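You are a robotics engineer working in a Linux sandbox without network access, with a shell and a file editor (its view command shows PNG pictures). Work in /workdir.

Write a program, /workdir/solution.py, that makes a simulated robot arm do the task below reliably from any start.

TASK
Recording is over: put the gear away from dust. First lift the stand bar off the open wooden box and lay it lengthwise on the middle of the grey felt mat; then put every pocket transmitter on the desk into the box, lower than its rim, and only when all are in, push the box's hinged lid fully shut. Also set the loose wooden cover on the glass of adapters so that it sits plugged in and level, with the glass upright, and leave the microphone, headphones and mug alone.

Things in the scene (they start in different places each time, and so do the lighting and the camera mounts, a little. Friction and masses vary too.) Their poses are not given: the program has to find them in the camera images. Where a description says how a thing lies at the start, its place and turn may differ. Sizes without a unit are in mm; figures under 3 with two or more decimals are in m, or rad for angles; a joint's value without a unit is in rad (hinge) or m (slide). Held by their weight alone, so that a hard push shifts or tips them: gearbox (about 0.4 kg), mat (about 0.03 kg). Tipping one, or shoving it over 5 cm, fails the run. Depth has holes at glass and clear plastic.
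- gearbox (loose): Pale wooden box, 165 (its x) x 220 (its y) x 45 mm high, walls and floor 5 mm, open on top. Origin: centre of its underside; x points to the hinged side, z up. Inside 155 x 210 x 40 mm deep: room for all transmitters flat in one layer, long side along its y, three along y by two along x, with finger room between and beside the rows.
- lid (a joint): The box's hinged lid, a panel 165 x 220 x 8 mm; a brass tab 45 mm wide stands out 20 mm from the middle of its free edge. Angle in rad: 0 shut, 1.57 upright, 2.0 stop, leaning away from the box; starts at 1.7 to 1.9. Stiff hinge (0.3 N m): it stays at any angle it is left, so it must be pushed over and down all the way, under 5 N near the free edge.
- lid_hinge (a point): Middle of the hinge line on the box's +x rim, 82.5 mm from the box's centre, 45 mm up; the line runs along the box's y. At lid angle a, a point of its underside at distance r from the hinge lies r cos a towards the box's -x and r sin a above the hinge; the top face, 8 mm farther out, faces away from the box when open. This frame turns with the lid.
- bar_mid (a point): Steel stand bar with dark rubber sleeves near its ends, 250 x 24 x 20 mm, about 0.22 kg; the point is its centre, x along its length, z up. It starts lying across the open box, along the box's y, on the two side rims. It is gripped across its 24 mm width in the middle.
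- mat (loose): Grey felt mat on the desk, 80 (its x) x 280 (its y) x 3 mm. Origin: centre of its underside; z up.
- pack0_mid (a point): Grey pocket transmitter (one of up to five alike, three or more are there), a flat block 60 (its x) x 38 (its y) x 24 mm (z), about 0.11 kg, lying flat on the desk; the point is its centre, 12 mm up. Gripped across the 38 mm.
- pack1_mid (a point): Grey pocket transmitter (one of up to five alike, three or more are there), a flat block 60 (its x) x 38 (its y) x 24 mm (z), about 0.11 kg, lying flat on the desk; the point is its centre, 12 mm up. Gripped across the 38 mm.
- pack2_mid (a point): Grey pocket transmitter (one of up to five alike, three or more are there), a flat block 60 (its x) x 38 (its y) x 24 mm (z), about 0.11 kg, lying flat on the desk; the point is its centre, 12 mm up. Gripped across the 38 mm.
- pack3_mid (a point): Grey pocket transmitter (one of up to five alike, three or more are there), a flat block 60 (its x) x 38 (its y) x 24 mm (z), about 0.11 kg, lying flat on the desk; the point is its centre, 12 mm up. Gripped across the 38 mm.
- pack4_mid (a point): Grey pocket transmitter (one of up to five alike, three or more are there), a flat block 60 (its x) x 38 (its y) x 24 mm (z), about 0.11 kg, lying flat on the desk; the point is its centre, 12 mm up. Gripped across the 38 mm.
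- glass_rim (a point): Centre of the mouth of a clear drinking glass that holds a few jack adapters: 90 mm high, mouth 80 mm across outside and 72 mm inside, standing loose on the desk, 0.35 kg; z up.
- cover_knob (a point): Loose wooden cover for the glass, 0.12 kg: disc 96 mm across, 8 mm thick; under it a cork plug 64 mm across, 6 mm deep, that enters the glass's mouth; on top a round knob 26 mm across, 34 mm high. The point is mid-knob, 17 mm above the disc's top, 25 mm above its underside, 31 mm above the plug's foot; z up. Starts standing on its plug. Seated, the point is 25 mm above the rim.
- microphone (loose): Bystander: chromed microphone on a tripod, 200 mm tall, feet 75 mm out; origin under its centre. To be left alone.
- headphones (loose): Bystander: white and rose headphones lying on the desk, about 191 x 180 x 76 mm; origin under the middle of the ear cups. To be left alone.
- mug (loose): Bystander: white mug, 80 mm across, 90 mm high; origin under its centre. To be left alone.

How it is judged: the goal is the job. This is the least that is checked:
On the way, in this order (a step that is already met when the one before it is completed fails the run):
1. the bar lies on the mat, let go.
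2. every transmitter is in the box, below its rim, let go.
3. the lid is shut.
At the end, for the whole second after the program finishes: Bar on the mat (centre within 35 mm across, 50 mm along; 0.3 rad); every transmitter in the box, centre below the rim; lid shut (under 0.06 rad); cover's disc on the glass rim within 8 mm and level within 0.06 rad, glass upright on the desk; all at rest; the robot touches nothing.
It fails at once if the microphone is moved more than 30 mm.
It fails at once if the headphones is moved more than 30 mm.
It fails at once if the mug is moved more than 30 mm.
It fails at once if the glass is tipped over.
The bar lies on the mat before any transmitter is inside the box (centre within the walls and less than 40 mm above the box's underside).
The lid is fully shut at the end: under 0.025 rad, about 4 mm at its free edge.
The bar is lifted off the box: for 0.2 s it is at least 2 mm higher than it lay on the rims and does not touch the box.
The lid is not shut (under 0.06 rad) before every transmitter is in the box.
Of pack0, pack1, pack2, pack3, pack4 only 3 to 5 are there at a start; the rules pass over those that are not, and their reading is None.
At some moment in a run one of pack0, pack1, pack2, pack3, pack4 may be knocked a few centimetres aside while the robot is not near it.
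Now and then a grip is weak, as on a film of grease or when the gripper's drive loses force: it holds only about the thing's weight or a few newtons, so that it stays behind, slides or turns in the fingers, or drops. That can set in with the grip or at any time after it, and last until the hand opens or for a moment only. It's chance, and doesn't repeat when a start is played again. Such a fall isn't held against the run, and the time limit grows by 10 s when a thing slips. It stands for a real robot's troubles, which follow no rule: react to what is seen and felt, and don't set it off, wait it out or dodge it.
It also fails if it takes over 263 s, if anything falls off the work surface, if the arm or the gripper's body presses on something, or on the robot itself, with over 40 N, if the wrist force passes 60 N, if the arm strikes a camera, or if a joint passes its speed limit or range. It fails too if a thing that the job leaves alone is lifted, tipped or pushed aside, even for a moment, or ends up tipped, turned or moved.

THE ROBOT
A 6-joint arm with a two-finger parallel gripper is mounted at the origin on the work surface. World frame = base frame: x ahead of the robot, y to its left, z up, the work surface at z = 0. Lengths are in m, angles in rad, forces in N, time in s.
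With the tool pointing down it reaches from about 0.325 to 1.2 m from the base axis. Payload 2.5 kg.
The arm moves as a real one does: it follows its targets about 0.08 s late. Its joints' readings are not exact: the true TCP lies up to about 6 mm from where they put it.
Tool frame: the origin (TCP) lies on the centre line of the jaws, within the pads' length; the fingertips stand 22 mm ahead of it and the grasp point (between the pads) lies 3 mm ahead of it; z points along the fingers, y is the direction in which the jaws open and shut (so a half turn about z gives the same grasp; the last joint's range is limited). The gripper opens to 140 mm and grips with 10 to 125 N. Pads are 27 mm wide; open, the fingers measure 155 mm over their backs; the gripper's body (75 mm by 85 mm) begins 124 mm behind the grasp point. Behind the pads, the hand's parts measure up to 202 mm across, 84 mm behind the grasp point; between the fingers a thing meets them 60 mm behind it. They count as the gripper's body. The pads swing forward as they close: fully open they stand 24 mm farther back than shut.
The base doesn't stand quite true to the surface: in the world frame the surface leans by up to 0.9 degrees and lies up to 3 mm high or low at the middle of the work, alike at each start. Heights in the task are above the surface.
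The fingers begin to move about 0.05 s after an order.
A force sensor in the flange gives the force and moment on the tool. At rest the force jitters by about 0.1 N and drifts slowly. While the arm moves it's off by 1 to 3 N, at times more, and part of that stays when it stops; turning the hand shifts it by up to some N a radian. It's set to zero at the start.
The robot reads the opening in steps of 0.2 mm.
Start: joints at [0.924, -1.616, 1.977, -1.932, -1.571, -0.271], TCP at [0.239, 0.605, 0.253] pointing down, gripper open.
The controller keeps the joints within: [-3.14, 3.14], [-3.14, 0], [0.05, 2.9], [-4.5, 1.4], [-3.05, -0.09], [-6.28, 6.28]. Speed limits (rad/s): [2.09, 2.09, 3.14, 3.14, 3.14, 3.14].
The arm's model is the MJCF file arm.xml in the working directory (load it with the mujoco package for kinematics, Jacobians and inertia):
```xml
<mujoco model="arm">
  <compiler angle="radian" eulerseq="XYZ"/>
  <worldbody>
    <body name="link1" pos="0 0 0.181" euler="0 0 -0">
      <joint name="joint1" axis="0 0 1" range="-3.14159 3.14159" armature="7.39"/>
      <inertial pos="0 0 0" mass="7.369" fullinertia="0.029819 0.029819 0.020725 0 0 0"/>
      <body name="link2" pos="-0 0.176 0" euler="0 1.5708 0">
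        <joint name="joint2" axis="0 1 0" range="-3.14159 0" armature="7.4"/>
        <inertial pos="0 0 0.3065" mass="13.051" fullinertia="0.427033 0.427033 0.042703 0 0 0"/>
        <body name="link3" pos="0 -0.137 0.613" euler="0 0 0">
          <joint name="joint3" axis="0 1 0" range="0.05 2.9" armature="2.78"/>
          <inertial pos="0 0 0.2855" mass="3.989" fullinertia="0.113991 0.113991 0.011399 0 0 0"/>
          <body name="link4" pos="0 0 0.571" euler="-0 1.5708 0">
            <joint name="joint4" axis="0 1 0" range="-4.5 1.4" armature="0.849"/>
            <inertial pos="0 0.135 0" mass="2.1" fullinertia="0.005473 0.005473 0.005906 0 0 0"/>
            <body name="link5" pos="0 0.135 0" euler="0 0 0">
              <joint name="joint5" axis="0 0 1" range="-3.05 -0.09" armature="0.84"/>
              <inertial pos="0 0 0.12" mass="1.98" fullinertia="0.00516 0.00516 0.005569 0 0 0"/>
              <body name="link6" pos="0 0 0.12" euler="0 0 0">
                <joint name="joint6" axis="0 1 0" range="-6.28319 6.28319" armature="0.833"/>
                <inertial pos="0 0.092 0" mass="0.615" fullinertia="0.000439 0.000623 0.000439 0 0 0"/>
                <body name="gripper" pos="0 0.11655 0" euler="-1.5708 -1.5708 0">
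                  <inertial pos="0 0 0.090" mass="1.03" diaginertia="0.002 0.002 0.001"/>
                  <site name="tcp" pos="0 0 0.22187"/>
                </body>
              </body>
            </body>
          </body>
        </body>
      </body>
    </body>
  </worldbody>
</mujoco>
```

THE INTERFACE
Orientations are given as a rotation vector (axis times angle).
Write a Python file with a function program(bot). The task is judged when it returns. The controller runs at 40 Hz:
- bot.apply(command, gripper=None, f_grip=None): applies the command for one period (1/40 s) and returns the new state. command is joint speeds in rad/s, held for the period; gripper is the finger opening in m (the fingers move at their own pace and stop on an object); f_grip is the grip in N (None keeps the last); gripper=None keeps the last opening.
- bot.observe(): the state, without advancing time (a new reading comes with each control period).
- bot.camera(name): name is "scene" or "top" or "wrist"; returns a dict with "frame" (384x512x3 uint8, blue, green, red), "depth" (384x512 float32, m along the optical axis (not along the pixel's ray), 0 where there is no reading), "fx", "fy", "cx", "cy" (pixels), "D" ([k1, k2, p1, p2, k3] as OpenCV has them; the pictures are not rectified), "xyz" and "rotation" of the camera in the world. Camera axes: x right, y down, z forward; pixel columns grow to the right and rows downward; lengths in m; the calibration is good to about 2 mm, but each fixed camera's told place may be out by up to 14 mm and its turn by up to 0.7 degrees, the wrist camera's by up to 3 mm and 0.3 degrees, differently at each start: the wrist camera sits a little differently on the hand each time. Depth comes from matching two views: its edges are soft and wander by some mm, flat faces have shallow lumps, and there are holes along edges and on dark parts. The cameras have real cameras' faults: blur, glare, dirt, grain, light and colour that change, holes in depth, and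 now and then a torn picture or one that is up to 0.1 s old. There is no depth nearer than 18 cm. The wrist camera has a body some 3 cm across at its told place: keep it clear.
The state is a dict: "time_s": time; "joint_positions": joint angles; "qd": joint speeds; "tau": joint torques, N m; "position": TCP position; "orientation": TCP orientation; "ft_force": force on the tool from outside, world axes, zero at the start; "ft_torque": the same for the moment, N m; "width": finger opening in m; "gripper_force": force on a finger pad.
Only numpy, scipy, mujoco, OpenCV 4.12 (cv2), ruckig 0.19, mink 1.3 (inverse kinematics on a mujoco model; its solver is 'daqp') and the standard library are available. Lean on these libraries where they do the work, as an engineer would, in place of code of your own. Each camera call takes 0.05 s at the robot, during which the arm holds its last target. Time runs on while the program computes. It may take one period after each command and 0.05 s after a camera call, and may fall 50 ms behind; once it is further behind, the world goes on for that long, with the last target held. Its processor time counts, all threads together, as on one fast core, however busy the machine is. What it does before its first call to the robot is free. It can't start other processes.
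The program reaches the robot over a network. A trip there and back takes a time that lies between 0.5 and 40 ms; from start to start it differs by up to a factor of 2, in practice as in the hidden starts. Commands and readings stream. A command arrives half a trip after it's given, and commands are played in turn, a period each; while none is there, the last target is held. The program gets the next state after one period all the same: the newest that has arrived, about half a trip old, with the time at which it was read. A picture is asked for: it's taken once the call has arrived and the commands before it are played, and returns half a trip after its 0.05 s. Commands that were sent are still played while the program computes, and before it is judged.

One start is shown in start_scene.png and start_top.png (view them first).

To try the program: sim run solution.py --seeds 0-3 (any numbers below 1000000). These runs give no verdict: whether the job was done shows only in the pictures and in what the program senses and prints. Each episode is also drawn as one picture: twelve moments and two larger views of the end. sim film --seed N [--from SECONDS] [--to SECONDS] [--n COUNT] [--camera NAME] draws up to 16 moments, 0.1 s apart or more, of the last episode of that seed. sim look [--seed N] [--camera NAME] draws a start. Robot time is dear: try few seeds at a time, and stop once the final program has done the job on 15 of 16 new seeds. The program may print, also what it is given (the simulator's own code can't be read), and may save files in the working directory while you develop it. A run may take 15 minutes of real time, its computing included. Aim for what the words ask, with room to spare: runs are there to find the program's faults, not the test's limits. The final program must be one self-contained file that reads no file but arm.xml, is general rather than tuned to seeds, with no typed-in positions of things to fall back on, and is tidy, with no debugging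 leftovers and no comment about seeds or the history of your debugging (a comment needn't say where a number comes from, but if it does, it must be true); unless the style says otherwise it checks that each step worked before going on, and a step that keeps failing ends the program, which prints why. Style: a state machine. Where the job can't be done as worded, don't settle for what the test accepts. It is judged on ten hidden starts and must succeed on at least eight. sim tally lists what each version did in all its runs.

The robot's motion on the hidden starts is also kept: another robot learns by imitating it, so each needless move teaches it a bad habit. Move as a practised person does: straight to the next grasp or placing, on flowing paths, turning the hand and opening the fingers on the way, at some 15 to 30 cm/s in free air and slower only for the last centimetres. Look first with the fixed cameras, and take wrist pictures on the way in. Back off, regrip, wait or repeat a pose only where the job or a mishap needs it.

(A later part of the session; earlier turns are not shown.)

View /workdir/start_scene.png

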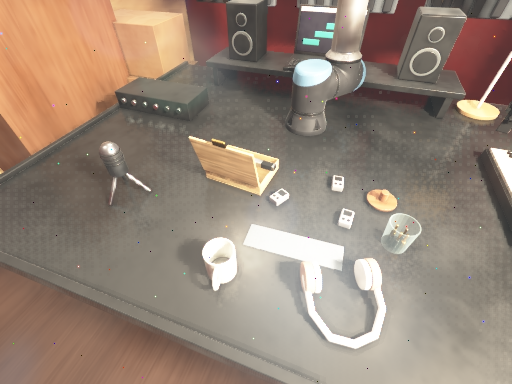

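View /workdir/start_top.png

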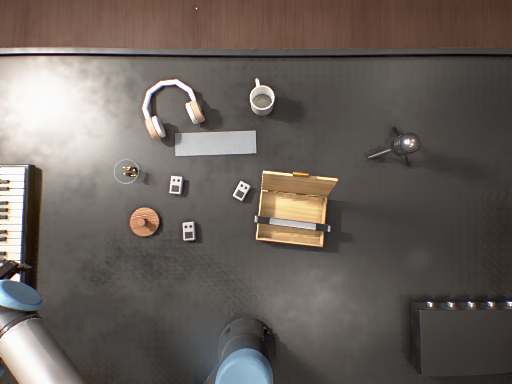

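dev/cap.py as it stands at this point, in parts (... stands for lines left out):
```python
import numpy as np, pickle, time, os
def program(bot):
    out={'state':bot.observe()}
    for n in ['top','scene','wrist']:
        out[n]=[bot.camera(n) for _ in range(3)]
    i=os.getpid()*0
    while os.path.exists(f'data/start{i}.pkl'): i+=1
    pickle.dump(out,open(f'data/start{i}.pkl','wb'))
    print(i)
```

```bash
cd /workdir; cat > solution.py <<'E'
"""Put the recording gear away: bar onto the mat, transmitters into the box,
lid shut, cover onto the glass.

The fixed cameras say roughly where things are, the wrist camera refines that
on the way in, and the force sensor ends each setting-down.  A place is
(x, y, h): a spot on the desk and a height above it.  The hand's place is that
of its fingertips, and its yaw is the direction of the tool's x axis, the side
on which the wrist camera sits.  Units are m, rad, N and s.
"""
from collections import Counter, deque
from dataclasses import dataclass, field, replace
from functools import lru_cache
from itertools import product

import cv2
import mink
import mujoco
import numpy as np
import ruckig
from scipy.optimize import least_squares
from scipy.spatial.transform import Rotation

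# Things.
BOX_X, BOX_Y, BOX_H, WALL = 0.165, 0.220, 0.045, 0.005
LID_T, TAB = 0.008, 0.020
BAR = (0.250, 0.024, 0.020)
MAT = (0.280, 0.080, 0.003)
PACK = (0.060, 0.038, 0.024)
PACK_ON_SIDE, PACK_ON_END = (0.060, 0.024, 0.038), (0.038, 0.024, 0.060)
GLASS, GLASS_H = (0.080,), 0.090
DISC, DISC_T, PLUG_H = (0.096,), 0.008, 0.006
KNOB, KNOB_H = (0.026,), 0.034

# The hand.
TIP = 0.022                 # fingertips ahead of the TCP
PAD = 0.027                 # a pad's width
GRIP = 20.0
FINGER_ROOM = 0.020         # opening beyond a thing's width when going to grasp it
LET_GO = 0.008              # opening beyond a thing's width when leaving it

# Motion.
DT = 1 / 40
FREE, LADEN, EASY, DOWN, CREEP = 0.30, 0.25, 0.12, 0.16, 0.012
ARCH = 0.030                # a crossing's height above the level at which it is just clear
LOOK = 0.055                # how far short of the goal the wrist picture is taken
TRIES = 4


class Mishap(Exception):
    """A step went wrong, and can be tried again."""


class Dropped(Mishap):
    """The load has left the fingers."""


# ---------------------------------------------------------------- geometry

def heading(yaw):
    return np.array([np.cos(yaw), np.sin(yaw)])


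def bearing(xy):
    return np.arctan2(xy[1], xy[0])


def turned(xy, yaw):
    c, s = np.cos(yaw), np.sin(yaw)
    return np.asarray(xy) @ np.array([[c, s], [-s, c]])


def nearest_turn(yaw, to, period=np.pi):
    return to + (yaw - to + period / 2) % period - period / 2


def half_turn(count):
    return np.arange(count) * np.pi / count


def block_distance(points, half):
    """Signed distance from points to a rectangle or cuboid about the origin."""
    d = np.abs(points) - half
    return np.linalg.norm(np.maximum(d, 0), axis=-1) + np.minimum(d.max(-1), 0)


def fit_plane(points, keep):
    """Coefficients (a, b, c) of z = ax + by + c, starting from the kept points."""
    basis = np.c_[points[:, :2], np.ones(len(points))]
    for _ in range(5):
        plane = np.linalg.lstsq(basis[keep], points[keep, 2], rcond=None)[0]
        error = np.abs(basis @ plane - points[:, 2])
        keep = error <= 3 * np.median(error[keep])
    return plane


def thinned(points, cell=0.004):
    """The highest point in each cell of the desk."""
    points = points[np.argsort(-points[:, 2])]
    return points[np.unique(np.round(points[:, :2] / cell) @ [1, 4096], return_index=True)[1]]


@dataclass
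class Thing:
    """A thing's top face: a rectangle, or a disc if its size is a single number."""
    xy: np.ndarray
    yaw: float
    top: float
    size: tuple
    score: float = 0.0
    slope: np.ndarray = field(default_factory=lambda: np.zeros(2))

    def local(self, points):
        return turned(points[..., :2] - self.xy, -self.yaw)

    def distance(self, points):
        if len(self.size) == 1:
            return np.linalg.norm(points[..., :2] - self.xy, axis=-1) - self.size[0] / 2
        return block_distance(self.local(points), np.array(self.size[:2]) / 2)

    def height(self, xy):
        return self.top + (xy - self.xy) @ self.slope

    def outline(self):
        if len(self.size) == 1:
            xy = self.xy + heading(2 * half_turn(36)).T * self.size[0] / 2
        else:
            t = np.linspace(-0.5, 0.5, int(self.size[0] / 0.008) + 2)
            edge = np.vstack([np.c_[t, 0 * t + side] for side in (-0.5, 0.5)])
            xy = self.xy + turned(np.vstack([edge, edge[:, ::-1]]) * self.size[:2], self.yaw)
        return np.c_[xy, self.height(xy)]


@dataclass
class Box:
    xy: np.ndarray
    yaw: float
    lid: float

    def spot(self, x, y):
        return self.xy + turned(np.stack([x, y], -1), self.yaw)

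    def rim(self):
        return Thing(self.xy, self.yaw, BOX_H, (BOX_X - WALL, BOX_Y - WALL))

    def distance(self, points):
        """Signed distance from points to the walls or the lid."""
        rim = self.rim()
        beside, over = np.abs(rim.distance(points)) - WALL / 2, points[:, 2] - BOX_H
        walls = np.hypot(np.maximum(beside, 0), np.maximum(over, 0)) + np.minimum(np.maximum(beside, over), 0)
        x, y = rim.local(points).T
        on_lid = np.c_[turned(np.c_[BOX_X / 2 - x, over], -self.lid) - [BOX_X / 2, LID_T / 2], y]
        return np.minimum(walls, block_distance(on_lid, np.array([BOX_X, LID_T, BOX_Y]) / 2))

    def holds(self, pack):
        return self.rim().distance(pack.xy) < -0.008 and pack.outline()[:, 2].max() < BOX_H + 0.001

    def outline(self):
        r, y = (a.ravel() for a in np.meshgrid(np.linspace(0, BOX_X + TAB, 10),
                                               np.linspace(-BOX_Y / 2, BOX_Y / 2, 15)))
        lid = np.c_[self.spot(BOX_X / 2 - r * np.cos(self.lid), y), BOX_H + r * np.sin(self.lid)]
        return np.vstack([self.rim().outline(), lid])


class Desk:
    """The desk's plane as one picture shows it."""

    def __init__(self, points):
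        points = points[np.abs(points[:, 2]) < 0.05]
        if len(points) < 100:
            raise Mishap("a picture doesn't show the desk")
        self.plane = fit_plane(points, points[:, 2] < np.percentile(points[:, 2], 25) + 0.015)

    def place(self, points):
        h = points[..., 2] - points[..., :2] @ self.plane[:2] - self.plane[2]
        return np.concatenate([points[..., :2] + h[..., None] * self.plane[:2], h[..., None]], -1)

    def world(self, xy, h):
        z = np.asarray(xy @ self.plane[:2] + self.plane[2] + h)
        return np.concatenate([xy - np.multiply.outer(h, self.plane[:2]), z[..., None]], -1)


def in_reach(points):
    r = np.hypot(points[..., 0], points[..., 1])
    return (points[..., 0] > 0.15) & (r > 0.25) & (r < 1.0)


@dataclass
class Load:
    """What the hand carries, in the tool's axes from the fingertips."""
    length: float           # along the tool's x
    width: float
    thickness: float
    below: float            # its underside beyond the fingertips
    offset: np.ndarray = field(default_factory=lambda: np.zeros(2))
    tilt: float = 0.0       # its +x end is lower by this slope

    def hang(self):
        return self.below + abs(self.tilt) * self.length / 2


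def clearance(points, xy, h, yaw, opening, load=None, pitch=0.0):
    """Least sideways gap between obstacles and the hand, lowered straight to this place."""
    parts = [(0.000, 0.040, 0.0, 0.014, opening / 2 + 0.008),       # from, to, middle x, half x, half y
             (0.040, 0.072, 0.0, 0.015, opening / 2 + 0.014),
             (0.072, 0.135, 0.0, 0.020, opening / 2 + 0.033),
             (0.135, 0.200, 0.0, 0.045, max(0.068, opening / 2 + 0.033)),
             (0.200, 0.400, 0.020, 0.070, 0.068)]
    if load:
        parts.append((-load.hang(), 0.0, load.offset[0], load.length / 2, load.width / 2))
    flat, up, gap = turned(points[:, :2] - xy, -yaw), points[:, 2] + 0.002 - h, 0.1
    for low, high, middle, half_x, half_y in parts:
        near = flat[up > low]
        if len(near):
            lean = -np.tan(pitch) * np.array([high + low, high - low]) / 2
            gap = min(gap, block_distance(near - [middle + lean[0], 0], [half_x + abs(lean[1]), half_y]).min())
    return gap


def route(points, start, goal, lowest, opening, load):
    """The shortest clear curve of (x, y, yaw) from start to goal, and the level it is clear at."""
    u = np.linspace(0, 1, 61)[:, None]
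    turn = np.clip(u / 0.85, 0, 1)
    yaw = start[2] + (goal[2] - start[2]) * turn ** 2 * (3 - 2 * turn)
    line = goal[:2] - start[:2]
    across = turned(heading(bearing(line)), np.pi / 2)
    options = []
    for bow, where in [(0, 0.5), *product((0.04, -0.04, 0.08, -0.08, 0.13, -0.13, 0.19, -0.19), (0.25, 0.5, 0.75))]:
        bend = start[:2] + where * line + bow * across
        xy = (1 - u) ** 2 * start[:2] + 2 * u * (1 - u) * bend + u ** 2 * goal[:2]
        length = np.linalg.norm(np.diff(xy, axis=0), axis=1).sum()
        if bow == 0 or np.linalg.norm(xy, axis=1).min() > 0.33:
            options += [(length + 1.5 * rise, np.c_[xy, yaw], lowest + rise) for rise in (0, 0.025, 0.05, 0.11, 0.19)]
    points = thinned(points[(points[:, 2] > lowest - 0.015 - (load.hang() if load else 0))
                            & (np.linalg.norm(points[:, :2] - start[:2] - line / 2, axis=1)
                               < np.linalg.norm(line) / 2 + 0.25)], 0.008)
    for _, curve, level in sorted(options, key=lambda option: option[0]):
        def gap(pose):
            return clearance(points, pose[:2], level - 0.008, pose[2], opening, load)
        need = max(0.001, min(0.025, 0.8 * gap(start), 0.8 * gap(goal)))
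        if all(gap(pose) >= need for pose in curve[::4]):
            return curve, level
    raise Mishap("no clear way to go")


# ---------------------------------------------------------------- pictures

class Camera:
    def __init__(self, bot, name):
        self.bot, self.name = bot, name
        self.shift = np.zeros(2)        # correction to the told place
        self.rays = None

    def view(self):
        picture = self.bot.camera(self.name)
        if self.rays is None:
            rows, cols = picture["depth"].shape
            pixels = np.dstack(np.meshgrid(np.arange(cols), np.arange(rows))).astype(np.float32)
            matrix = np.array([[picture["fx"], 0, picture["cx"]], [0, picture["fy"], picture["cy"]], [0, 0, 1]])
            flat = cv2.undistortPoints(pixels.reshape(-1, 1, 2), matrix, np.asarray(picture["D"]))
            self.rays = np.dstack([flat.reshape(rows, cols, 2), np.ones((rows, cols), np.float32)])
        return View(picture, self)


class View:
    """One picture, with each pixel's place; its height is NaN where it tells nothing."""

    def __init__(self, picture, camera):
        self.picture = picture
        self.field = np.sum(camera.rays[[0, -1]][:, [0, -1], :2] ** 2, -1).max()
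        self.origin = picture["xyz"] + np.r_[camera.shift, 0]
        self.rotation = Rotation.from_rotvec(picture["rotation"]).as_matrix()
        self.holes = picture["depth"] == 0
        self.cloud = camera.rays * picture["depth"][..., None]
        world = cv2.transform(self.cloud, np.c_[self.rotation, self.origin])
        sparse = world[::6, ::6][~self.holes[::6, ::6]].astype(float)
        near = np.linalg.norm(sparse - self.origin, axis=1) < 1.7 * self.origin[2]
        self.desk = Desk(sparse[in_reach(sparse) & near])
        offset = self.desk.place(np.zeros(3))
        self.places = cv2.transform(world, np.c_[(self.desk.place(np.eye(3)) - offset).T, offset])
        self.height = np.where(self.holes, np.float32("nan"), self.places[..., 2])

    def points(self, low, high, centre=None, radius=None):
        points = self.places[(self.height > low) & (self.height < high)]
        keep = in_reach(points) if centre is None else np.hypot(*(points[:, :2] - centre).T) < radius
        return points[keep].astype(float)

    def flatten(self, known):
        """Count as bare desk the raised pixels that belong to known things."""
        raised = (self.height > 0.008) & (self.height < 0.10)
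        self.height[raised] *= ~known(self.places[raised])

    def sample(self, image, xy, h):
        """What the image shows at these spots and heights."""
        p = (self.desk.world(xy, h) - self.origin) @ self.rotation
        u, v, pic = p[..., 0] / p[..., 2], p[..., 1] / p[..., 2], self.picture
        r2 = u * u + v * v
        gain = np.where(r2 < self.field, 1 + r2 * (pic["D"][0] + r2 * pic["D"][1]), 10)
        return cv2.remap(image, np.float32(u * gain * pic["fx"] + pic["cx"]),
                         np.float32(v * gain * pic["fy"] + pic["cy"]),
                         cv2.INTER_NEAREST, borderValue=float("nan"))

    def level(self, grid, h, below, above):
        """Evidence: +1 where a surface is seen at height h, -1 where sight passes through, else 0."""
        seen = self.sample(self.height, grid.xy, h)
        return np.float32((seen > h - below) & (seen < h + above)) - (seen <= h - below)

    def raised(self, grid):
        """Evidence of a surface at any height at which a small thing can lie."""
        levels = np.array([self.level(grid, h, 0.009, 0.009) for h in (0.022, 0.038, 0.054, 0.070)])
        return np.where(levels.max(0) > 0, 1, levels[0])


def pooled(evidence):
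    """The mean of several views' evidence, over those that have any."""
    return np.float32(np.sum(evidence, 0) / np.maximum(np.count_nonzero(evidence, axis=0), 1))


@lru_cache(maxsize=1024)
def stencil(cell, size, yaw, border, depth):
    """A filter that gives the mean inside an outline less the mean round it, halved."""
    xy = Grid(0, np.linalg.norm(size[:2]) / 2 + border, cell).xy
    d = Thing(np.zeros(2), yaw, 0, size).distance(xy)
    soft = np.clip(-d / cell, -1, 1)
    inner, outer = np.maximum(soft, 0) * (d > -depth), np.maximum(-soft, 0) * (d < border)
    return np.float32(inner / inner.sum() - outer / outer.sum()) / 2


class Grid:
    """A raster over part of the desk, on which outlines are matched to evidence."""

    def __init__(self, centre, half, cell):
        self.cell = cell
        x, y = (np.arange(-int(a / cell), int(a / cell) + 1) * cell for a in np.broadcast_to(half, 2))
        self.xy = np.dstack(np.meshgrid(x, y, indexing="ij")) + centre

    def match(self, evidence, size, border, yaws=(0.0,), depth=np.inf):
        """For each cell the outline's best score (1 is perfect) and its yaw."""
        scores = np.array([cv2.filter2D(evidence, -1, stencil(self.cell, size, yaw, border, depth),
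                                        borderType=cv2.BORDER_CONSTANT) for yaw in yaws])
        return scores.max(0), np.asarray(yaws)[scores.argmax(0)]

    def best(self, score, yaw, top, size):
        i = np.unravel_index(score.argmax(), score.shape)
        return Thing(self.xy[i].copy(), yaw[i], top, size, float(score[i]))

    def peaks(self, score, yaw, top, size, least):
        found, score = [], score.copy()
        while (thing := self.best(score, yaw, top, size)).score > least:
            found.append(thing)
            high = score > least
            score[high] *= thing.distance(self.xy[high]) > 0.012
        return found

    def refine(self, evidence, thing):
        """Slide and turn an outline onto the edge in the evidence; its score is how well they agree."""
        band = (np.abs(thing.distance(self.xy)) < 0.009) & (evidence != 0)
        xy, wanted = self.xy[band], evidence[band]
        if min(np.sum(wanted > 0), np.sum(wanted < 0)) < 40:
            return replace(thing, score=0.0)

        def moved(x):
            return replace(thing, xy=thing.xy + x[:2], yaw=thing.yaw + x[2])

        def residuals(x):
            return np.r_[np.tanh((x[3] - moved(x).distance(xy)) / 0.003) - wanted, x * [30, 30, 1, 1000]]

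        x = least_squares(residuals, np.zeros(4), x_scale=[1, 1, 20, 1], method="lm", ftol=1e-4).x
        d = moved(x).distance(xy)
        sure = np.abs(d) > 0.002
        return replace(moved(x), score=float(np.mean(-np.sign(d[sure]) * wanted[sure])))


WORK_AREA = Grid([0.55, 0.0], [0.40, 0.70], 0.005)


def fit_box(points, guess, scale):
    """Fit walls and lid to the points near them; also give the number of points that agree."""
    stride = len(points) // 3000 + 1
    points = points[::stride][guess.distance(points[::stride]) < 0.04]
    if len(points) < 50:
        return guess, 0
    sparse = points[::len(points) // 600 + 1]
    start = x = np.r_[guess.xy, guess.yaw, guess.lid]

    def residuals(x):
        return np.r_[Box(x[:2], *x[2:]).distance(sparse), (x - start) * [0.1, 0.1, 0.02, 0.05]]

    for f_scale in (3 * scale, scale):
        x = least_squares(residuals, x, loss="cauchy", f_scale=f_scale, x_scale=[1, 1, 8, 8],
                          max_nfev=12, ftol=1e-3).x
    box = Box(x[:2], *x[2:])
    return box, stride * int(np.sum(np.abs(box.distance(points)) < 1.5 * scale))


def clumps(points, cell):
    """For each point the number of the connected clump it belongs to, seen from above."""
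    cells = tuple(np.int32((points[:, :2] + 1) / cell).T)
    mask = np.zeros((int(2 / cell) + 1,) * 2, np.uint8)
    mask[cells] = 1
    return cv2.connectedComponents(mask)[1][cells]


def find_box(view):
    """Find the box by its raised lid, the one tall, thin thing of that width."""
    tall, points, fits = view.points(0.11, 0.20), view.points(0.016, 0.22), []
    labels = clumps(tall, 0.012)
    for label in np.flatnonzero(np.bincount(labels) > 60):
        xy = tall[labels == label, :2]
        spread, axes = np.linalg.eigh(np.cov(xy.T))
        if 0.7 < np.sqrt(12 * spread[1]) / BOX_Y < 1.4:
            for out in (axes[:, 0], -axes[:, 0]):
                guess = Box(xy.mean(0) - out * (BOX_X / 2 + 0.025), bearing(out), 1.8)
                fits.append(fit_box(points[np.hypot(*(points[:, :2] - guess.xy).T) < 0.24], guess, 0.005))
    fits = [fit for fit in fits if 1.6 < fit[0].lid < 2.05]
    if not fits:
        raise Mishap("the box is not to be seen")
    return max(fits, key=lambda fit: fit[1])[0]


def find_packs(views, least):
    evidence = pooled([view.level(WORK_AREA, PACK[2], 0.012, 0.020) for view in views])
    return WORK_AREA.peaks(*WORK_AREA.match(evidence, PACK, 0.012, half_turn(12)), PACK[2], PACK, least)


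def find_bar(views, grid):
    evidence = pooled([view.raised(grid) for view in views])
    return grid.best(*grid.match(evidence, BAR, 0.015, half_turn(30)), BOX_H + BAR[2], BAR)


def find_cover(views):
    grid, top = WORK_AREA, PLUG_H + DISC_T
    disc = pooled([view.level(grid, top, 0.007, 0.045) for view in views])
    knob = pooled([view.level(grid, top + KNOB_H, 0.022, 0.015) for view in views])
    score, yaw = grid.match(disc, DISC, 0.016)
    return grid.best((score + grid.match(knob, KNOB, 0.030)[0]) / 2, yaw, top, DISC)


def solid_holes(view):
    """The depth image's large holes, with the adapters' gaps in them filled."""
    mask = cv2.morphologyEx(np.uint8(view.holes), cv2.MORPH_OPEN, np.ones((2, 2), np.uint8))
    return np.float32(cv2.morphologyEx(mask, cv2.MORPH_CLOSE, cv2.getStructuringElement(cv2.MORPH_ELLIPSE, (11, 11))))


def find_glass(views):
    """The glass is where each view has a depth hole from the desk up to the rim's height."""
    grid, hulls = WORK_AREA, []
    for view in views:
        mask = solid_holes(view)
        hulls.append(np.min([np.nan_to_num(view.sample(mask, grid.xy, h)) for h in (0.015, 0.05, 0.08)], 0))
    return grid.best(*grid.match(2 * np.mean(hulls, 0) - 1, (0.9 * GLASS[0],), 0.020), GLASS_H, GLASS)


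def find_mat(views):
    """The mat is a flat strip, lighter than the desk round it."""
    grid, contrast = WORK_AREA, []
    for view in views:
        grey = cv2.GaussianBlur(view.picture["frame"].min(2), (3, 3), 0).astype(np.float32)
        light = np.uint8(np.nan_to_num(view.sample(grey, grid.xy, MAT[2])))
        flat = ~(view.sample(view.height, grid.xy, MAT[2]) > 0.015)
        contrast.append(flat * np.tanh((np.float32(light) - cv2.medianBlur(light, 49)) / 25))
    evidence = np.mean(contrast, 0)
    rough = grid.best(*grid.match(evidence, MAT, 0.016, half_turn(24)), MAT[2], MAT)
    yaws = rough.yaw + np.linspace(-0.075, 0.075, 7)
    return grid.best(*grid.match(evidence, MAT, 0.012, yaws, depth=0.012), MAT[2], MAT)


def measure(view, thing):
    """Measure closely the top face of a thing that the wrist camera sees about here."""
    reach = np.linalg.norm(thing.size[:2]) / 2 + 0.015
    points = view.points(0.008, 0.125, thing.xy, reach)
    grid = Grid(thing.xy, reach, 0.0015 if reach < 0.1 else 0.002)
    for _ in range(2):
        depth = -thing.distance(points)
        face = points[(depth > 0.006) & (depth < 0.025)] - np.r_[thing.xy, 0]
        if len(face) < 30:
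            return replace(thing, score=0.0)
        plane = fit_plane(face, np.abs(face[:, 2] - np.percentile(face[:, 2], 65)) < 0.008)
        thing = replace(thing, top=plane[2], slope=np.clip(plane[:2], -1, 1))
        thing = grid.refine(view.level(grid, thing.height(grid.xy), 0.006, 0.006), thing)
    return thing


def locate(view, near, radius, sizes):
    """The thing with one of these faces up that lies nearest to a spot, or None."""
    grid = Grid(near, radius + sizes[0][0] / 2 + 0.015, 0.003 if sizes[0] != BAR else 0.005)
    evidence, found = view.raised(grid), []
    for size in sizes:
        yaws = half_turn({BAR: 30, DISC: 1}.get(size, 12))
        peaks = grid.peaks(*grid.match(evidence, size, 0.012, yaws), 0, size, 0.3)
        peaks = [peak for peak in peaks if np.linalg.norm(peak.xy - near) < radius]
        for peak in sorted(peaks, key=lambda p: np.linalg.norm(p.xy - near) - 0.1 * p.score)[:3]:
            found.append(measure(view, peak))
            if found[-1].score > 0.85:
                return found[-1]
    return max((thing for thing in found if thing.score > 0.55), key=lambda thing: thing.score, default=None)


def locate_glass(view, near):
    """Seen from above its mouth, the glass is a round hole in the depth image."""
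    grid = Grid(near, 0.085, 0.0015)
    hole = np.nan_to_num(view.sample(solid_holes(view) * ~view.own, grid.xy, GLASS_H)) > 0
    evidence = np.where(hole, 1, np.minimum(view.level(grid, GLASS_H, 0.030, 0), 0))
    glass = grid.refine(evidence, grid.best(*grid.match(evidence, GLASS, 0.012), GLASS_H, GLASS))
    return glass if glass.score > 0.7 else None


# ---------------------------------------------------------------- the arm

def hand_rotation(yaw, pitch):
    return Rotation.from_euler("ZXY", [yaw, np.pi, pitch]).as_matrix()


class Arm:
    """Jerk-limited motion of the fingertips.

    The pose (x, y, z, yaw, pitch) is the sum of five axes that move freely and
    of the way gone along a curve, which is the sixth axis.  So a rise, a
    crossing, a correction and a descent can overlap and flow into each other.
    """

    def __init__(self, bot):
        self.bot, self.state = bot, bot.observe()
        model = mujoco.MjModel.from_xml_path("arm.xml")
        self.joints = mink.Configuration(model, np.array(self.state["joint_positions"]))
        self.task = mink.FrameTask("tcp", "site", position_cost=1.0, orientation_cost=1.0)
        self.limits = [mink.ConfigurationLimit(model),
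                       mink.VelocityLimit(model, {f"joint{i}": 1.6 if i < 3 else 2.6 for i in range(1, 7)})]
        self.planner, self.plan, self.next = ruckig.Ruckig(6, DT), ruckig.InputParameter(6), ruckig.OutputParameter(6)
        self.plan.synchronization = ruckig.Synchronization.No
        self.plan.max_velocity = [0.15, 0.15, FREE, 1.2, 0.8, FREE]
        self.plan.max_acceleration = [0.9, 0.9, 1.1, 5.0, 3.0, 0.8]
        self.plan.max_jerk = [7.0, 7.0, 8.0, 40.0, 25.0, 5.0]
        rotation = Rotation.from_rotvec(self.state["orientation"]).as_matrix()
        self.restart(np.r_[self.sensed_tip(), bearing(rotation[:, 0]), 0])
        self.desk = None
        self.opening, self.grip = self.state["width"], GRIP
        self.held = None                # the width of what is in the fingers
        self.forces = deque([self.state["ft_force"]], maxlen=12)

    def sensed_tip(self):
        return self.state["position"] + Rotation.from_rotvec(self.state["orientation"]).apply([0, 0, TIP])

    def restart(self, pose):
        self.plan.current_position = self.plan.target_position = [*pose, 0]
        self.plan.current_velocity = self.plan.current_acceleration = [0] * 6
        self.lengths, self.curve = np.zeros(1), np.zeros((1, 5))

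    def pose_at(self, axes):
        return axes[:5] + np.array([np.interp(axes[5], self.lengths, column) for column in self.curve.T])

    @property
    def pose(self):
        return self.pose_at(self.plan.current_position)

    @property
    def place(self):
        return self.desk.place(self.pose[:3])

    def to_go(self):
        """The way left along the curve."""
        return self.plan.target_position[5] - self.plan.current_position[5]

    def time_left(self, axes=range(6)):
        trajectory = ruckig.Trajectory(6)
        self.planner.calculate(self.plan, trajectory)
        return max(trajectory.independent_min_durations[axis] for axis in axes)

    def set_speed(self, axis, speed):
        self.plan.max_velocity = [speed if i == axis else v for i, v in enumerate(self.plan.max_velocity)]

    def aim(self, xy=None, h=None, yaw=None, pitch=None, speed=None):
        """Change parts of the goal; the speed is the vertical one."""
        goal = self.pose_at(self.plan.target_position)
        place = self.desk.place(goal[:3])
        goal[:3] = self.desk.world(place[:2] if xy is None else xy, place[2] if h is None else h)
        goal[3:] = goal[3] if yaw is None else yaw, goal[4] if pitch is None else pitch
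        self.plan.target_position = [*(goal - self.curve[-1]), self.lengths[-1]]
        if speed:
            self.set_speed(2, speed)

    def follow(self, curve, speed):
        """Set out along a curve of poses, taken relative to its first."""
        gone = self.pose - self.plan.current_position[:5]
        self.plan.current_position = [*self.pose, 0]
        self.curve = curve - curve[0]
        steps = np.linalg.norm(np.diff(self.curve, axis=0) * [1, 1, 1, 0.14, 0.2], axis=1)
        self.lengths = np.r_[0, np.cumsum(steps + 1e-9)]
        self.plan.target_position = [*(self.plan.target_position[:5] + gone), self.lengths[-1]]
        self.set_speed(5, speed)

    def step(self):
        self.planner.update(self.plan, self.next)
        self.next.pass_to_input(self.plan)
        pose = self.pose
        rotation = hand_rotation(*pose[3:])
        self.task.set_target(mink.SE3.from_rotation_and_translation(
            mink.SO3.from_matrix(rotation), pose[:3] - TIP * rotation[:, 2]))
        speeds = mink.solve_ik(self.joints, [self.task], DT, "daqp", damping=1e-6, limits=self.limits)
        self.joints.integrate_inplace(speeds, DT)
        self.state = self.bot.apply(speeds, self.opening, self.grip)
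        self.forces.append(self.state["ft_force"])

    def run(self, done=lambda: False):
        """Move until the condition holds or the goal is reached, feeling for bumps and for the load."""
        while not done() and self.time_left() > 0:
            self.step()
            if np.linalg.norm(self.forces[-1] - self.forces[0]) > 14:
                self.stop_short()
                raise Mishap("the hand ran into something")
            if self.held and self.state["width"] < min(self.held - 0.005, 0.018):
                self.held = None
                raise Dropped("it slipped out of the fingers")

    def wait(self, seconds):
        for _ in range(round(seconds / DT)):
            self.step()

    def stop_short(self):
        """Take the target back to where the lagging arm really is."""
        self.restart(np.r_[self.sensed_tip(), self.pose[3:]])
        self.step()
        self.forces = deque([self.forces[-1]], maxlen=self.forces.maxlen)

    def brake(self):
        self.plan.control_interface = ruckig.ControlInterface.Velocity
        while np.abs(self.plan.current_velocity).max() > 1e-6:
            self.step()
        self.plan.control_interface = ruckig.ControlInterface.Position
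        self.restart(self.pose)

    def touch_down(self, expected, lowest, speed=DOWN, force=4.0):
        """Go down until something pushes back, creeping for the last millimetres; give the height reached."""
        rest = np.median(self.forces, axis=0)[2]
        self.aim(h=min(expected + 0.004, self.place[2]), speed=speed)
        self.run(lambda: self.place[2] < expected + 0.005 or self.forces[-1][2] > rest + 2 * force)
        self.aim(h=lowest, speed=CREEP)
        self.run(lambda: self.forces[-1][2] > rest + force)
        felt = self.forces[-1][2] > rest + force
        if felt:
            self.stop_short()
        return self.place[2], felt

    def close(self):
        """Shut the fingers until they stop; give the opening."""
        self.opening = 0.0
        widths = deque(maxlen=3)
        for _ in range(40):
            self.step()
            widths.append(self.state["width"])
            if len(widths) == 3 and np.ptp(widths) < 0.0005 and (self.state["gripper_force"] > 0.1 or widths[0] < 0.003):
                break
        self.forces = deque([self.forces[-1]], maxlen=self.forces.maxlen)
        return self.state["width"]

    def let_go(self):
        self.opening, self.held = self.state["width"] + LET_GO, None
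        self.wait(0.15)
        self.forces = deque([self.forces[-1]], maxlen=self.forces.maxlen)


# ---------------------------------------------------------------- the job

@dataclass
class Grasp:
    xy: np.ndarray
    h: float
    yaw: float
    pitch: float
    opening: float
    load: Load
    gap: float = 0.0


class Job:
    """The state machine: each state is a method that returns the next state."""

    def __init__(self, bot):
        self.arm = Arm(bot)
        self.fixed = [Camera(bot, "top"), Camera(bot, "scene")]
        self.wrist = Camera(bot, "wrist")
        self.mount = None               # the wrist camera's pose from the fingertips
        self.box = self.bar = self.mat = self.cover = self.glass = self.load = self.pack = None
        self.loose, self.stowed, self.total = [], [], 0
        self.clutter = np.zeros((0, 3))
        self.aligned = False

    def run(self):
        """A mishap leads to the state's remedy; a state that keeps failing ends the job."""
        remedies = {self.fetch_bar: self.seek_bar, self.lay_bar: self.seek_bar,
                    self.fetch_pack: self.seek_pack, self.stow_pack: self.seek_pack,
                    self.check_box: self.choose_pack, self.shut_lid: self.check_lid,
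                    self.fetch_cover: self.seek_cover, self.seat_cover: self.seek_cover}
        state, failures = self.survey, Counter()
        while state:
            try:
                state = state()
            except Mishap as mishap:
                print(f"{self.arm.state['time_s']:.1f} s, {state.__name__}: {mishap}")
                self.arm.brake()
                failures[state, len(self.stowed)] += 1
                if failures[state, len(self.stowed)] >= TRIES:
                    print(f"Giving up: {state.__name__} keeps failing.")
                    return
                if not self.arm.held:
                    self.load, state = None, remedies.get(state, state)
        print(f"Done: bar on the mat, {len(self.stowed)} transmitters in the box, lid shut, cover on the glass.")

    # -- seeing

    def look(self):
        """A wrist picture with the fingers and the load blanked out; it also resets the desk's height."""
        view = self.wrist.view()
        if self.mount is None:
            rotation = hand_rotation(*self.arm.pose[3:])
            self.mount = rotation.T @ np.c_[view.rotation, view.origin - self.arm.sensed_tip()]
        tool = cv2.transform(view.cloud, self.mount)
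        x, y, z = np.abs(tool[..., 0]), np.abs(tool[..., 1]), tool[..., 2]
        half = self.arm.state["width"] / 2
        own = (x < 0.022) & (y > half - 0.005) & (y < half + 0.040) & (z < 0.004)
        if self.load:
            own |= (x < self.load.length / 2 + 0.020) & (y < self.load.width / 2 + 0.008) & (z < self.load.hang() + 0.010)
        own &= ~view.holes
        view.in_hand = tool[own].astype(float)
        view.own = cv2.dilate(np.uint8(own), np.ones((7, 7), np.uint8)) > 0
        view.height[view.own] = np.nan
        self.arm.desk = view.desk
        return view

    def refit_box(self, view):
        box, support = fit_box(view.points(0.033, 0.22, self.box.xy, 0.22), self.box, 0.002)
        if support < 300:
            raise Mishap("the box is not where it was")
        if not self.aligned:
            # The first close look shows by how much the fixed cameras' told places are out.
            shift, self.aligned = box.xy - self.box.xy, True
            for camera in self.fixed:
                camera.shift = camera.shift + shift
            for thing in (self.bar, self.mat, self.cover, self.glass, *self.loose):
                thing.xy = thing.xy + shift
            self.clutter[:, :2] += shift
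        self.box = box

    def blank(self, view, *things, margin=0.006):
        """Remove the box and these things from a view."""
        def known(points):
            return np.any([self.box.distance(points) < margin]
                          + [(thing.distance(points) < margin) & (points[:, 2] < thing.top + margin) for thing in things], 0)
        view.flatten(known)
        return view

    def obstacles(self, but=None):
        """Points on the top edges of everything known; the glass is taken a little too wide."""
        things = [self.box, self.bar, self.cover, replace(self.glass, size=(GLASS[0] + 0.010,)), *self.loose, *self.stowed]
        if self.cover is not but:
            things.append(replace(self.cover, size=KNOB, top=self.cover.top + KNOB_H))
        return np.vstack([self.clutter] + [thing.outline() for thing in things if thing is not but])

    def measure_load(self, view):
        """See whether the load has slid or turned in the fingers."""
        load, points = self.load, view.in_hand
        face = points[(np.abs(points[:, 1]) < self.arm.held / 2 - 0.006) & (np.abs(points[:, 0]) < 0.4 * load.length)]
        if len(face) > 30:
            plane = fit_plane(face, face[:, 2] < np.percentile(face[:, 2], 60))
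            load.tilt = plane[0] if abs(plane[0]) > 0.06 else 0.0
            load.below = plane[2] + load.thickness

    # -- moving

    def cross(self, xy, yaw, lowest, but=None, opening=None, short=LOOK):
        """Rise and cross towards a spot; return a little short of it, still moving, with the clear level."""
        arm = self.arm
        width = max(opening or 0, arm.state["width"])
        curve, level = route(self.obstacles(but), np.r_[arm.place[:2], arm.pose[3]], np.r_[xy, yaw],
                             lowest, width, self.load)
        arm.aim(h=level + ARCH, speed=LADEN)
        arm.run(lambda: arm.place[2] + 0.08 * arm.plan.current_velocity[2] > level)
        if opening is not None:
            arm.opening = opening
        arm.follow(np.c_[curve[:, :2], 0 * curve[:, 0], curve[:, 2], 0 * curve[:, 0]], LADEN if self.load else FREE)
        arm.aim(xy=xy, h=level + ARCH, yaw=yaw, pitch=0, speed=DOWN)
        arm.run(lambda: arm.to_go() < short + 0.040)
        arm.set_speed(5, EASY)
        arm.run(lambda: arm.to_go() < short and arm.place[2] > level + ARCH / 2)
        return level

    def line_up(self, xy, yaw, pitch, level):
        """Finish the crossing; return as soon as a descent would pass the clear level only in line."""
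        arm = self.arm
        arm.aim(xy=xy, yaw=yaw, pitch=pitch)
        arm.set_speed(5, DOWN)
        arm.run(lambda: arm.time_left((0, 1, 3, 4, 5)) < 0.18 + np.clip(arm.place[2] - level, 0, 0.06) / DOWN)

    def take(self, grasp, level):
        arm = self.arm
        arm.opening = grasp.opening
        self.line_up(grasp.xy, grasp.yaw, grasp.pitch, level)
        arm.aim(h=grasp.h, speed=DOWN)
        arm.run()
        width = arm.close()
        if width < 0.018:
            raise Mishap("the fingers closed on nothing")
        arm.held, self.load = width, grasp.load

    def rise(self, h):
        self.arm.aim(h=max(h + ARCH, self.arm.place[2]), speed=LADEN)
        self.arm.run(lambda: self.arm.place[2] > h)

    def look_again(self, h):
        """After a mishap: get the open hand clear and look at what is below."""
        self.arm.opening = max(self.arm.opening, 0.046)
        self.rise(h)
        self.arm.run()
        return self.look()

    def plan_grasp(self, thing, points, facing):
        """The most ordinary grasp of a block that leaves the fingers room, else the roomiest."""
        length, width, thickness = thing.size
        points = points[np.hypot(*(points[:, :2] - thing.xy).T) < 0.16]
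        turns = (0,) if thing.size == BAR else (0, np.pi / 2)
        # Gripped aslant, a transmitter that stands on end falls flat when it is set down.
        pitches = (-0.65, 0.65) if thing.size == PACK_ON_END else (0,)
        grasps = []
        for turn, pitch, bite, shift, room in product(turns, pitches, (min(thickness, 0.024) - 0.005, 0.012),
                                                      (0, 0.011, -0.011), (FINGER_ROOM, 0.013)):
            along, across = (width, length) if turn else (length, width)
            yaw = nearest_turn(thing.yaw + turn, facing)
            xy = thing.xy + shift * heading(yaw)
            h = max(thing.height(xy) - bite, 0.005)
            load = Load(along, across, thickness, thickness - bite, np.array([-shift, 0]))
            grasps.append(Grasp(xy, h, yaw, pitch, across + room, load,
                                clearance(points, xy, h, yaw, across + room, pitch=pitch)))
            if grasps[-1].gap > 0.006:
                break
        return max(grasps, key=lambda grasp: grasp.gap)

    def grasp_in_view(self, view, thing, known, facing):
        seen = view.points(0.010, 0.10, thing.xy, 0.09)
        seen = thinned(seen[thing.distance(seen) > 0.009])
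        tall = self.obstacles(known)
        tall = tall[(tall[:, 2] > 0.040) & (thing.distance(tall) > 0.004)]
        return self.plan_grasp(thing, np.vstack([seen, tall]), facing)

    # -- states: the survey

    def survey(self):
        self.look()
        views = [camera.view() for camera in self.fixed]
        self.box = find_box(views[0])
        shift = self.box.xy - find_box(views[1]).xy
        self.fixed[1].shift = self.fixed[1].shift + shift
        views[1] = View(views[1].picture, self.fixed[1])
        self.mat, self.glass, self.cover = find_mat(views), find_glass(views), find_cover(views)
        self.bar = find_bar([self.blank(view, margin=0.010) for view in views], Grid(self.box.xy, 0.16, 0.005))
        self.loose = [pack for pack in find_packs(views, 0.62) if self.cover.distance(pack.xy) > 0]
        self.total = len(self.loose)
        for name, thing in (("mat", self.mat), ("glass", self.glass), ("cover", self.cover), ("bar", self.bar)):
            if thing.score < 0.25:
                raise Mishap(f"the {name} is not to be seen")
        if not 3 <= self.total <= 5:
            raise Mishap(f"{self.total} transmitters are seen")
        points = np.vstack([view.points(0.016, 0.22) for view in views])
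        gaps = [thing.distance(points) for thing in (self.box, self.box.rim(), self.bar, self.glass, self.cover, *self.loose)]
        self.clutter = thinned(points[np.min(gaps, 0) > 0.025], 0.008)
        return self.fetch_bar

    # -- states: the bar

    def fetch_bar(self):
        yaw = nearest_turn(self.bar.yaw, self.arm.pose[3])
        level = self.cross(self.bar.xy, yaw, self.bar.top + 0.015, self.bar, BAR[1] + FINGER_ROOM)
        view = self.look()
        if np.linalg.norm(self.bar.xy - self.box.xy) < 0.15:
            self.refit_box(view)
        bar = locate(self.blank(view), self.bar.xy, 0.04, [BAR])
        if not bar:
            raise Mishap("the bar is not where it was seen")
        self.bar = bar
        grasp = self.grasp_in_view(view, bar, bar, yaw)
        if grasp.gap < 0:
            raise Mishap("no room for the fingers at the bar")
        grasp.load.tilt = -bar.slope @ heading(grasp.yaw)
        self.take(grasp, level)
        return self.lay_bar

    def lay_bar(self):
        arm, load = self.arm, self.load
        yaw = nearest_turn(self.mat.yaw, arm.pose[3])
        points, h = self.obstacles(self.bar), MAT[2] + load.below
        spots = [self.mat.xy + turned([x - load.offset[0], y], yaw)
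                 for y, x in product((0, 0.008, -0.008, 0.016, -0.016, 0.024, -0.024), (0, 0.02, -0.02))]
        xy = max(spots, key=lambda xy: min(0.012, clearance(points, xy, h, yaw, BAR[1] + LET_GO, load)))
        level = self.cross(xy, yaw, BOX_H + 0.015 + load.hang(), self.bar)
        self.measure_load(self.look())
        self.line_up(xy, yaw, np.clip(np.arctan(load.tilt), -0.35, 0.35), level)
        arm.touch_down(MAT[2] + load.below, MAT[2] + max(load.below - 0.006, 0.001))
        arm.let_go()
        self.load = None
        self.bar = Thing(xy + load.offset[0] * heading(yaw), yaw, MAT[2] + BAR[2], BAR)
        bar = measure(self.look(), self.bar)
        if not self.on_mat(bar):
            raise Mishap("the bar doesn't lie right on the mat")
        return self.choose_pack

    def on_mat(self, bar):
        along, across = np.abs(self.mat.local(bar.xy))
        return (bar.score > 0.5 and along < 0.035 and across < 0.027 and bar.top < MAT[2] + BAR[1] + 0.004
                and abs(nearest_turn(bar.yaw - self.mat.yaw, 0)) < 0.15)

    def seek_bar(self):
        view = self.blank(self.look_again(0.11))
        bar = locate(view, self.arm.place[:2], 0.14, [BAR])
        if not bar:
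            bar = find_bar([self.blank(camera.view(), margin=0.010) for camera in self.fixed], WORK_AREA)
        if bar.score < 0.25:
            raise Mishap("the bar is not to be seen")
        self.bar = bar
        return self.choose_pack if self.on_mat(bar) else self.fetch_bar

    # -- states: the transmitters

    def choose_pack(self):
        """See what is still on the desk; take the nearest transmitter that is easy to grasp."""
        views = [self.blank(camera.view(), self.bar, self.cover, margin=0.010) for camera in self.fixed]
        missing = self.total - len(self.stowed)
        seen = [pack for pack in find_packs(views, 0.35) if self.box.rim().distance(pack.xy) > 0
                and self.glass.distance(pack.xy) > 0 and np.sum(pack.distance(self.clutter) < 0) < 4]
        self.loose = [pack for rank, pack in enumerate(seen) if rank < missing or pack.score > 0.7]
        self.total = max(self.total, len(self.loose) + len(self.stowed))
        if not self.loose:
            return self.check_box

        def effort(pack):
            grasp = self.plan_grasp(pack, self.obstacles(pack), self.box.yaw + np.pi)
            awkward = grasp.load.width > PACK[1] or grasp.gap < 0.006
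            return awkward, np.linalg.norm(pack.xy - self.arm.place[:2])

        self.pack = min(self.loose, key=effort)
        return self.fetch_pack

    def fetch_pack(self):
        facing = self.box.yaw + np.pi
        grasp = self.plan_grasp(self.pack, self.obstacles(self.pack), facing)
        level = self.cross(grasp.xy, grasp.yaw, max(BOX_H, self.pack.top) + 0.015, self.pack, grasp.opening)
        view = self.look()
        pack = locate(self.blank(view, self.bar, self.cover), self.pack.xy, 0.075, [PACK, PACK_ON_SIDE, PACK_ON_END])
        if not pack:
            raise Mishap("the transmitter is not where it was seen")
        self.loose = [other for other in self.loose if other is not self.pack]
        self.pack = pack
        grasp = self.grasp_in_view(view, pack, None, facing)
        if grasp.gap < 0:
            raise Mishap("no room for the fingers at the transmitter")
        self.take(grasp, level)
        return self.stow_pack

    def free_slots(self, points, load):
        """Hand poses (xy, yaw) that put a transmitter into a clear slot, its long side along the box's x."""
        box, poses = self.box, []
        side = np.sign(box.rim().local(self.mat.xy)[1])
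        for y in side * np.array([-0.062, 0, 0.062]):
            if load.width > load.length:
                poses.append((box.spot(-0.008, y), nearest_turn(box.yaw + np.pi / 2, self.arm.pose[3])))
            else:
                poses += [(box.spot(x, y), box.yaw + np.pi) for x in (0.035, -0.035)]
        poses = [(xy - load.offset[0] * heading(yaw), yaw) for xy, yaw in poses]
        return [pose for pose in poses if self.slot_gap(points, pose, load) > 0.002]

    def slot_gap(self, points, pose, load):
        return clearance(points, pose[0], WALL + load.hang(), pose[1], load.width + LET_GO, load)

    def plan_slot(self, points):
        points = points[np.hypot(*(points[:, :2] - self.box.xy).T) < 0.20]
        slots = self.free_slots(points, self.load)
        if slots:
            return slots[0]
        poses = [(self.box.spot(x, y), nearest_turn(self.box.yaw + turn, self.box.yaw + 2.5)) for x, y, turn
                 in product(np.linspace(-0.042, 0.042, 11), np.linspace(-0.072, 0.072, 17), (0, np.pi / 2))]
        pose = max(poses, key=lambda pose: self.slot_gap(points, pose, self.load))
        if self.slot_gap(points, pose, self.load) < 0:
            raise Mishap("no room is left in the box")
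        return pose

    def stow_pack(self):
        arm, load = self.arm, self.load
        xy, yaw = self.plan_slot(self.obstacles())
        level = self.cross(xy, yaw, BOX_H + 0.015 + load.hang())
        view = self.look()
        self.refit_box(view)
        self.measure_load(view)
        seen = view.points(WALL + 0.012, 0.09, self.box.xy, 0.14)
        xy, yaw = self.plan_slot(np.vstack([self.obstacles(), thinned(seen[self.box.rim().distance(seen) < -0.010])]))
        self.line_up(xy, yaw, 0, level)
        arm.touch_down(WALL + load.hang(), WALL + max(load.below - 0.006, 0.001))
        arm.let_go()
        self.load = None
        size = (load.length, load.width, load.thickness)
        pack = measure(self.look(), Thing(xy + load.offset[0] * heading(yaw), yaw, WALL + load.thickness, size))
        if pack.score < 0.4 or not self.box.holds(pack):
            raise Mishap("the transmitter doesn't lie flat in the box")
        self.stowed.append(pack)
        return self.choose_pack

    def seek_pack(self):
        view = self.blank(self.look_again(0.08), self.bar, self.cover, *self.stowed)
        pack = locate(view, self.arm.place[:2], 0.12, [PACK, PACK_ON_SIDE, PACK_ON_END])
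        if not pack:
            return self.choose_pack
        self.loose = [other for other in self.loose if pack.distance(other.xy) > 0]
        if self.box.holds(pack):
            self.stowed.append(pack)
            return self.choose_pack
        self.pack = pack
        return self.fetch_pack

    # -- states: the lid

    def on_lid(self, angle):
        """Where the shut fingers stand to push the lid, at this angle, close to its free edge."""
        r, a = BOX_X - 0.013, min(angle, np.pi / 2)
        x = BOX_X / 2 - r * np.cos(a) + LID_T * np.sin(a) + PAD / 2 + (BOX_X + TAB) * np.sin(angle - a)
        return np.r_[self.box.spot(x, 0.0), BOX_H + r * np.sin(a) + LID_T * np.cos(a)]

    def check_box(self):
        """On the way over the lid, see that all transmitters are in and nothing stands above the rim."""
        box = self.box
        self.over = self.cross(self.on_lid(box.lid + 0.10)[:2], box.yaw + np.pi, BOX_H + BOX_X + TAB + 0.012, opening=0.0, short=0.04)
        view = self.look()
        self.refit_box(view)
        grid = Grid(self.box.xy, 0.14, 0.003)
        peaks = grid.peaks(*grid.match(self.blank(view).raised(grid), PACK, 0.010, half_turn(12)), 0, PACK, 0.4)
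        packs = [measure(view, peak) for peak in peaks if self.box.rim().distance(peak.xy) < 0.01]
        self.stowed = [pack for pack in packs if self.box.holds(pack)]
        for pack in packs:
            if not self.box.holds(pack):
                self.arm.brake()
                self.pack = pack
                return self.fetch_pack
        if len(self.stowed) < self.total:
            raise Mishap(f"only {len(self.stowed)} of {self.total} transmitters are in the box")
        return self.shut_lid

    def shut_lid(self):
        arm, box = self.arm, self.box
        path = np.array([self.on_lid(angle) for angle in np.linspace(box.lid + 0.10, 0.05, 120)])
        self.line_up(path[0, :2], box.yaw + np.pi, 0, self.over)
        arm.aim(h=path[0, 2], speed=DOWN)
        arm.run(lambda: arm.time_left() < 0.25)
        arm.follow(np.c_[arm.desk.world(path[:, :2], path[:, 2]), np.zeros((len(path), 2))], DOWN)
        arm.run(lambda: arm.to_go() < 0.002)
        arm.touch_down(path[-1, 2], BOX_H + LID_T - 0.006, force=6.0)
        return self.check_lid

    def check_lid(self):
        self.rise(self.arm.place[2] + 0.015)
        view = self.look()
        points = view.points(BOX_H, 0.25, self.box.xy, 0.14)
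        points = points[self.box.rim().distance(points) < -0.012]
        plane = fit_plane(points, np.ones(len(points), bool))
        self.box.lid = np.arctan(-plane[:2] @ heading(self.box.yaw))
        if self.box.lid > 0.02:
            self.over = self.cross(self.on_lid(self.box.lid + 0.10)[:2], self.box.yaw + np.pi, self.on_lid(self.box.lid)[2] + 0.04)
            return self.shut_lid
        return self.fetch_cover

    # -- states: the cover

    def fetch_cover(self):
        """The wrist camera is turned towards the glass, so as to see it past the cover."""
        arm, way = self.arm, self.glass.xy - self.cover.xy
        yaw = nearest_turn(bearing(way), 0.8 * arm.pose[3], 2 * np.pi) if np.linalg.norm(way) > 0.06 else arm.pose[3]
        opening = KNOB[0] + FINGER_ROOM
        level = self.cross(self.cover.xy, yaw, max(BOX_H + LID_T, self.cover.top + KNOB_H) + 0.015, self.cover, opening)
        cover = self.locate_cover(self.look(), self.cover.xy, 0.04)
        if not cover:
            raise Mishap("the cover is not where it was seen")
        self.cover = cover
        load = Load(DISC[0], DISC[0], DISC_T + PLUG_H, DISC_T + PLUG_H + 0.006)
        self.take(Grasp(cover.xy - cover.slope * KNOB_H / 2, cover.top + 0.006, yaw, 0, opening, load), level)
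        return self.seat_cover

    def locate_cover(self, view, near, radius):
        """The disc, on the desk or on the glass."""
        grid, found = Grid(near, radius + 0.065, 0.003), []
        for top in (PLUG_H + DISC_T, GLASS_H + DISC_T):
            evidence = view.level(grid, top, 0.008, 0.020)
            found.append(grid.best(*grid.match(evidence, DISC, 0.012, depth=0.025), top, DISC))
        cover = measure(view, max(found, key=lambda disc: disc.score))
        return cover if cover.score > 0.6 else None

    def seat_cover(self):
        arm, load, yaw = self.arm, self.load, self.arm.pose[3]
        level = self.cross(self.glass.xy, yaw, GLASS_H + 0.012 + load.hang(), self.cover, short=0.085)
        view = self.look()
        self.glass = locate_glass(view, self.glass.xy) or self.glass
        self.line_up(self.glass.xy, yaw, 0, level)
        seated = GLASS_H + load.below - PLUG_H
        h, felt = arm.touch_down(seated + PLUG_H, seated - 0.005)
        print("seat", h - seated, felt)
        arm.let_go()
        self.load = None
        return self.seek_cover

    def seek_cover(self):
        view = self.look_again(GLASS_H + DISC_T + KNOB_H + 0.01)
        cover = self.locate_cover(view, self.arm.place[:2], 0.10)
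        print(cover, self.glass)
        if not cover:
            cover = find_cover([camera.view() for camera in self.fixed])
        self.cover = cover
        if abs(cover.top - GLASS_H - DISC_T) < 0.003 and np.linalg.norm(cover.slope) < 0.035:
            return None
        return self.fetch_cover


def program(bot):
    cv2.setNumThreads(1)
    Job(bot).run()
E
cat > dev/mk.py <<'E'
# builds dev/run.py = solution + recorder (+ optional fault injection)
import sys
src=open('solution.py').read().replace('def program(bot):','def real_program(bot):')
open('dev/run.py','w').write(src+'\nFAULT=%r\n'%(sys.argv[1] if len(sys.argv)>1 else '')+open('dev/rec.py').read())
E
cat > dev/rec.py <<'E'
import pickle, traceback, time as _t
np.set_printoptions(precision=4,suppress=True,linewidth=200)
class Rec:
    def __init__(s,bot): s.bot=bot; s.log=[]; s.pics=[]; s.tag=''; s.job=None; s.ev=[]; s.n={}; s.force=0; s.armed=None
    def observe(s): return s.bot.observe()
    def apply(s,c,g=None,f=None):
        if s.armed is not None:
            s.armed-=1
            if s.armed<=0: s.armed=None; s.force=5; print('  INJECT drop at',s.job.arm.place)
        if s.force: s.force-=1; g=(s.job.arm.held or .04)+.012
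        st=s.bot.apply(c,g,f); s.log.append((s.tag,np.array(c),g,st,s.job.arm.pose)); return st
    def camera(s,n):
        p=s.bot.camera(n); s.pics.append((s.tag,n,len(s.log),p)); return p
def program(bot):
    cv2.setNumThreads(1)
    r=Rec(bot); job=Job(r); r.job=job
    import random; rnd=random.Random(int(abs(bot.observe()['tau'][0])*1e9))
    plan={}
    for f in filter(None,FAULT.split(',')):
        nm,k,a,b=f.split(':'); plan[nm,rnd.randint(1,int(k))]=rnd.randint(int(a),int(b))
    def wrap(name):
        fn=getattr(job,name)
        def w():
            r.tag=name; r.n[name]=r.n.get(name,0)+1; r.armed=plan.get((name,r.n[name]))
            r.ev.append((name,job.arm.state['time_s'],len(r.log),len(r.pics),pickle.dumps({k:(v.__dict__ if hasattr(v,'__dict__') else [x.__dict__ for x in v] if isinstance(v,list) else v) for k,v in job.__dict__.items() if k in('box','bar','mat','cover','glass','load','pack','loose','stowed','total','clutter','mount')}),[c.shift for c in job.fixed]))
            return fn()
        w.__name__=name; setattr(job,name,w)
    for n in dir(job):
        if n.split('_')[0] in('survey','fetch','lay','seek','choose','stow','check','shut','seat'): wrap(n)
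    try: job.run()
    except Exception: print(traceback.format_exc())
    key='%05d'%(int(abs([p for p in r.pics if p[1]=='top'][0][3]['xyz'][0])*1e7)%100000)
    print('KEY',key,' '.join('%s@%.1f'%(e[0],e[1]) for e in r.ev))
    pickle.dump(dict(log=r.log,pics=r.pics,ev=r.ev),open(f'data/run{key}.pkl','wb'))
E
cat > dev/t2.py <<'E'
# dry run of the survey and the planners on the saved starts
import sys,pickle,time; sys.path.insert(0,'.')
from solution import *
cv2.setNumThreads(1)
np.set_printoptions(precision=3,suppress=True,linewidth=160)
class B:
    def __init__(s,d): s.d=d
    def camera(s,n): return s.d[n][0]
    def observe(s): return s.d['state']
for i in range(12):
    j=Job(B(pickle.load(open(f'data/start{i}.pkl','rb')))); t=time.process_time(); j.survey(); t1=time.process_time()
    print(i,'t%.2f'%(t1-t),j.total,'bar',j.box.rim().local(j.bar.xy),'%.2f'%j.bar.score,'mat %.2f gl %.2f cov %.2f'%(j.mat.score,j.glass.score,j.cover.score),len(j.clutter),end=' ')
    j.choose_pack(); print('choose %.2f'%(time.process_time()-t1),len(j.loose),[(round(g.opening*1e3),round(g.h*1e3),round(g.load.offset[0]*1e3),round(g.gap*1e3)) for g in [j.plan_grasp(p,j.obstacles(p),np.pi) for p in j.loose]])
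E
python dev/t2.py
```

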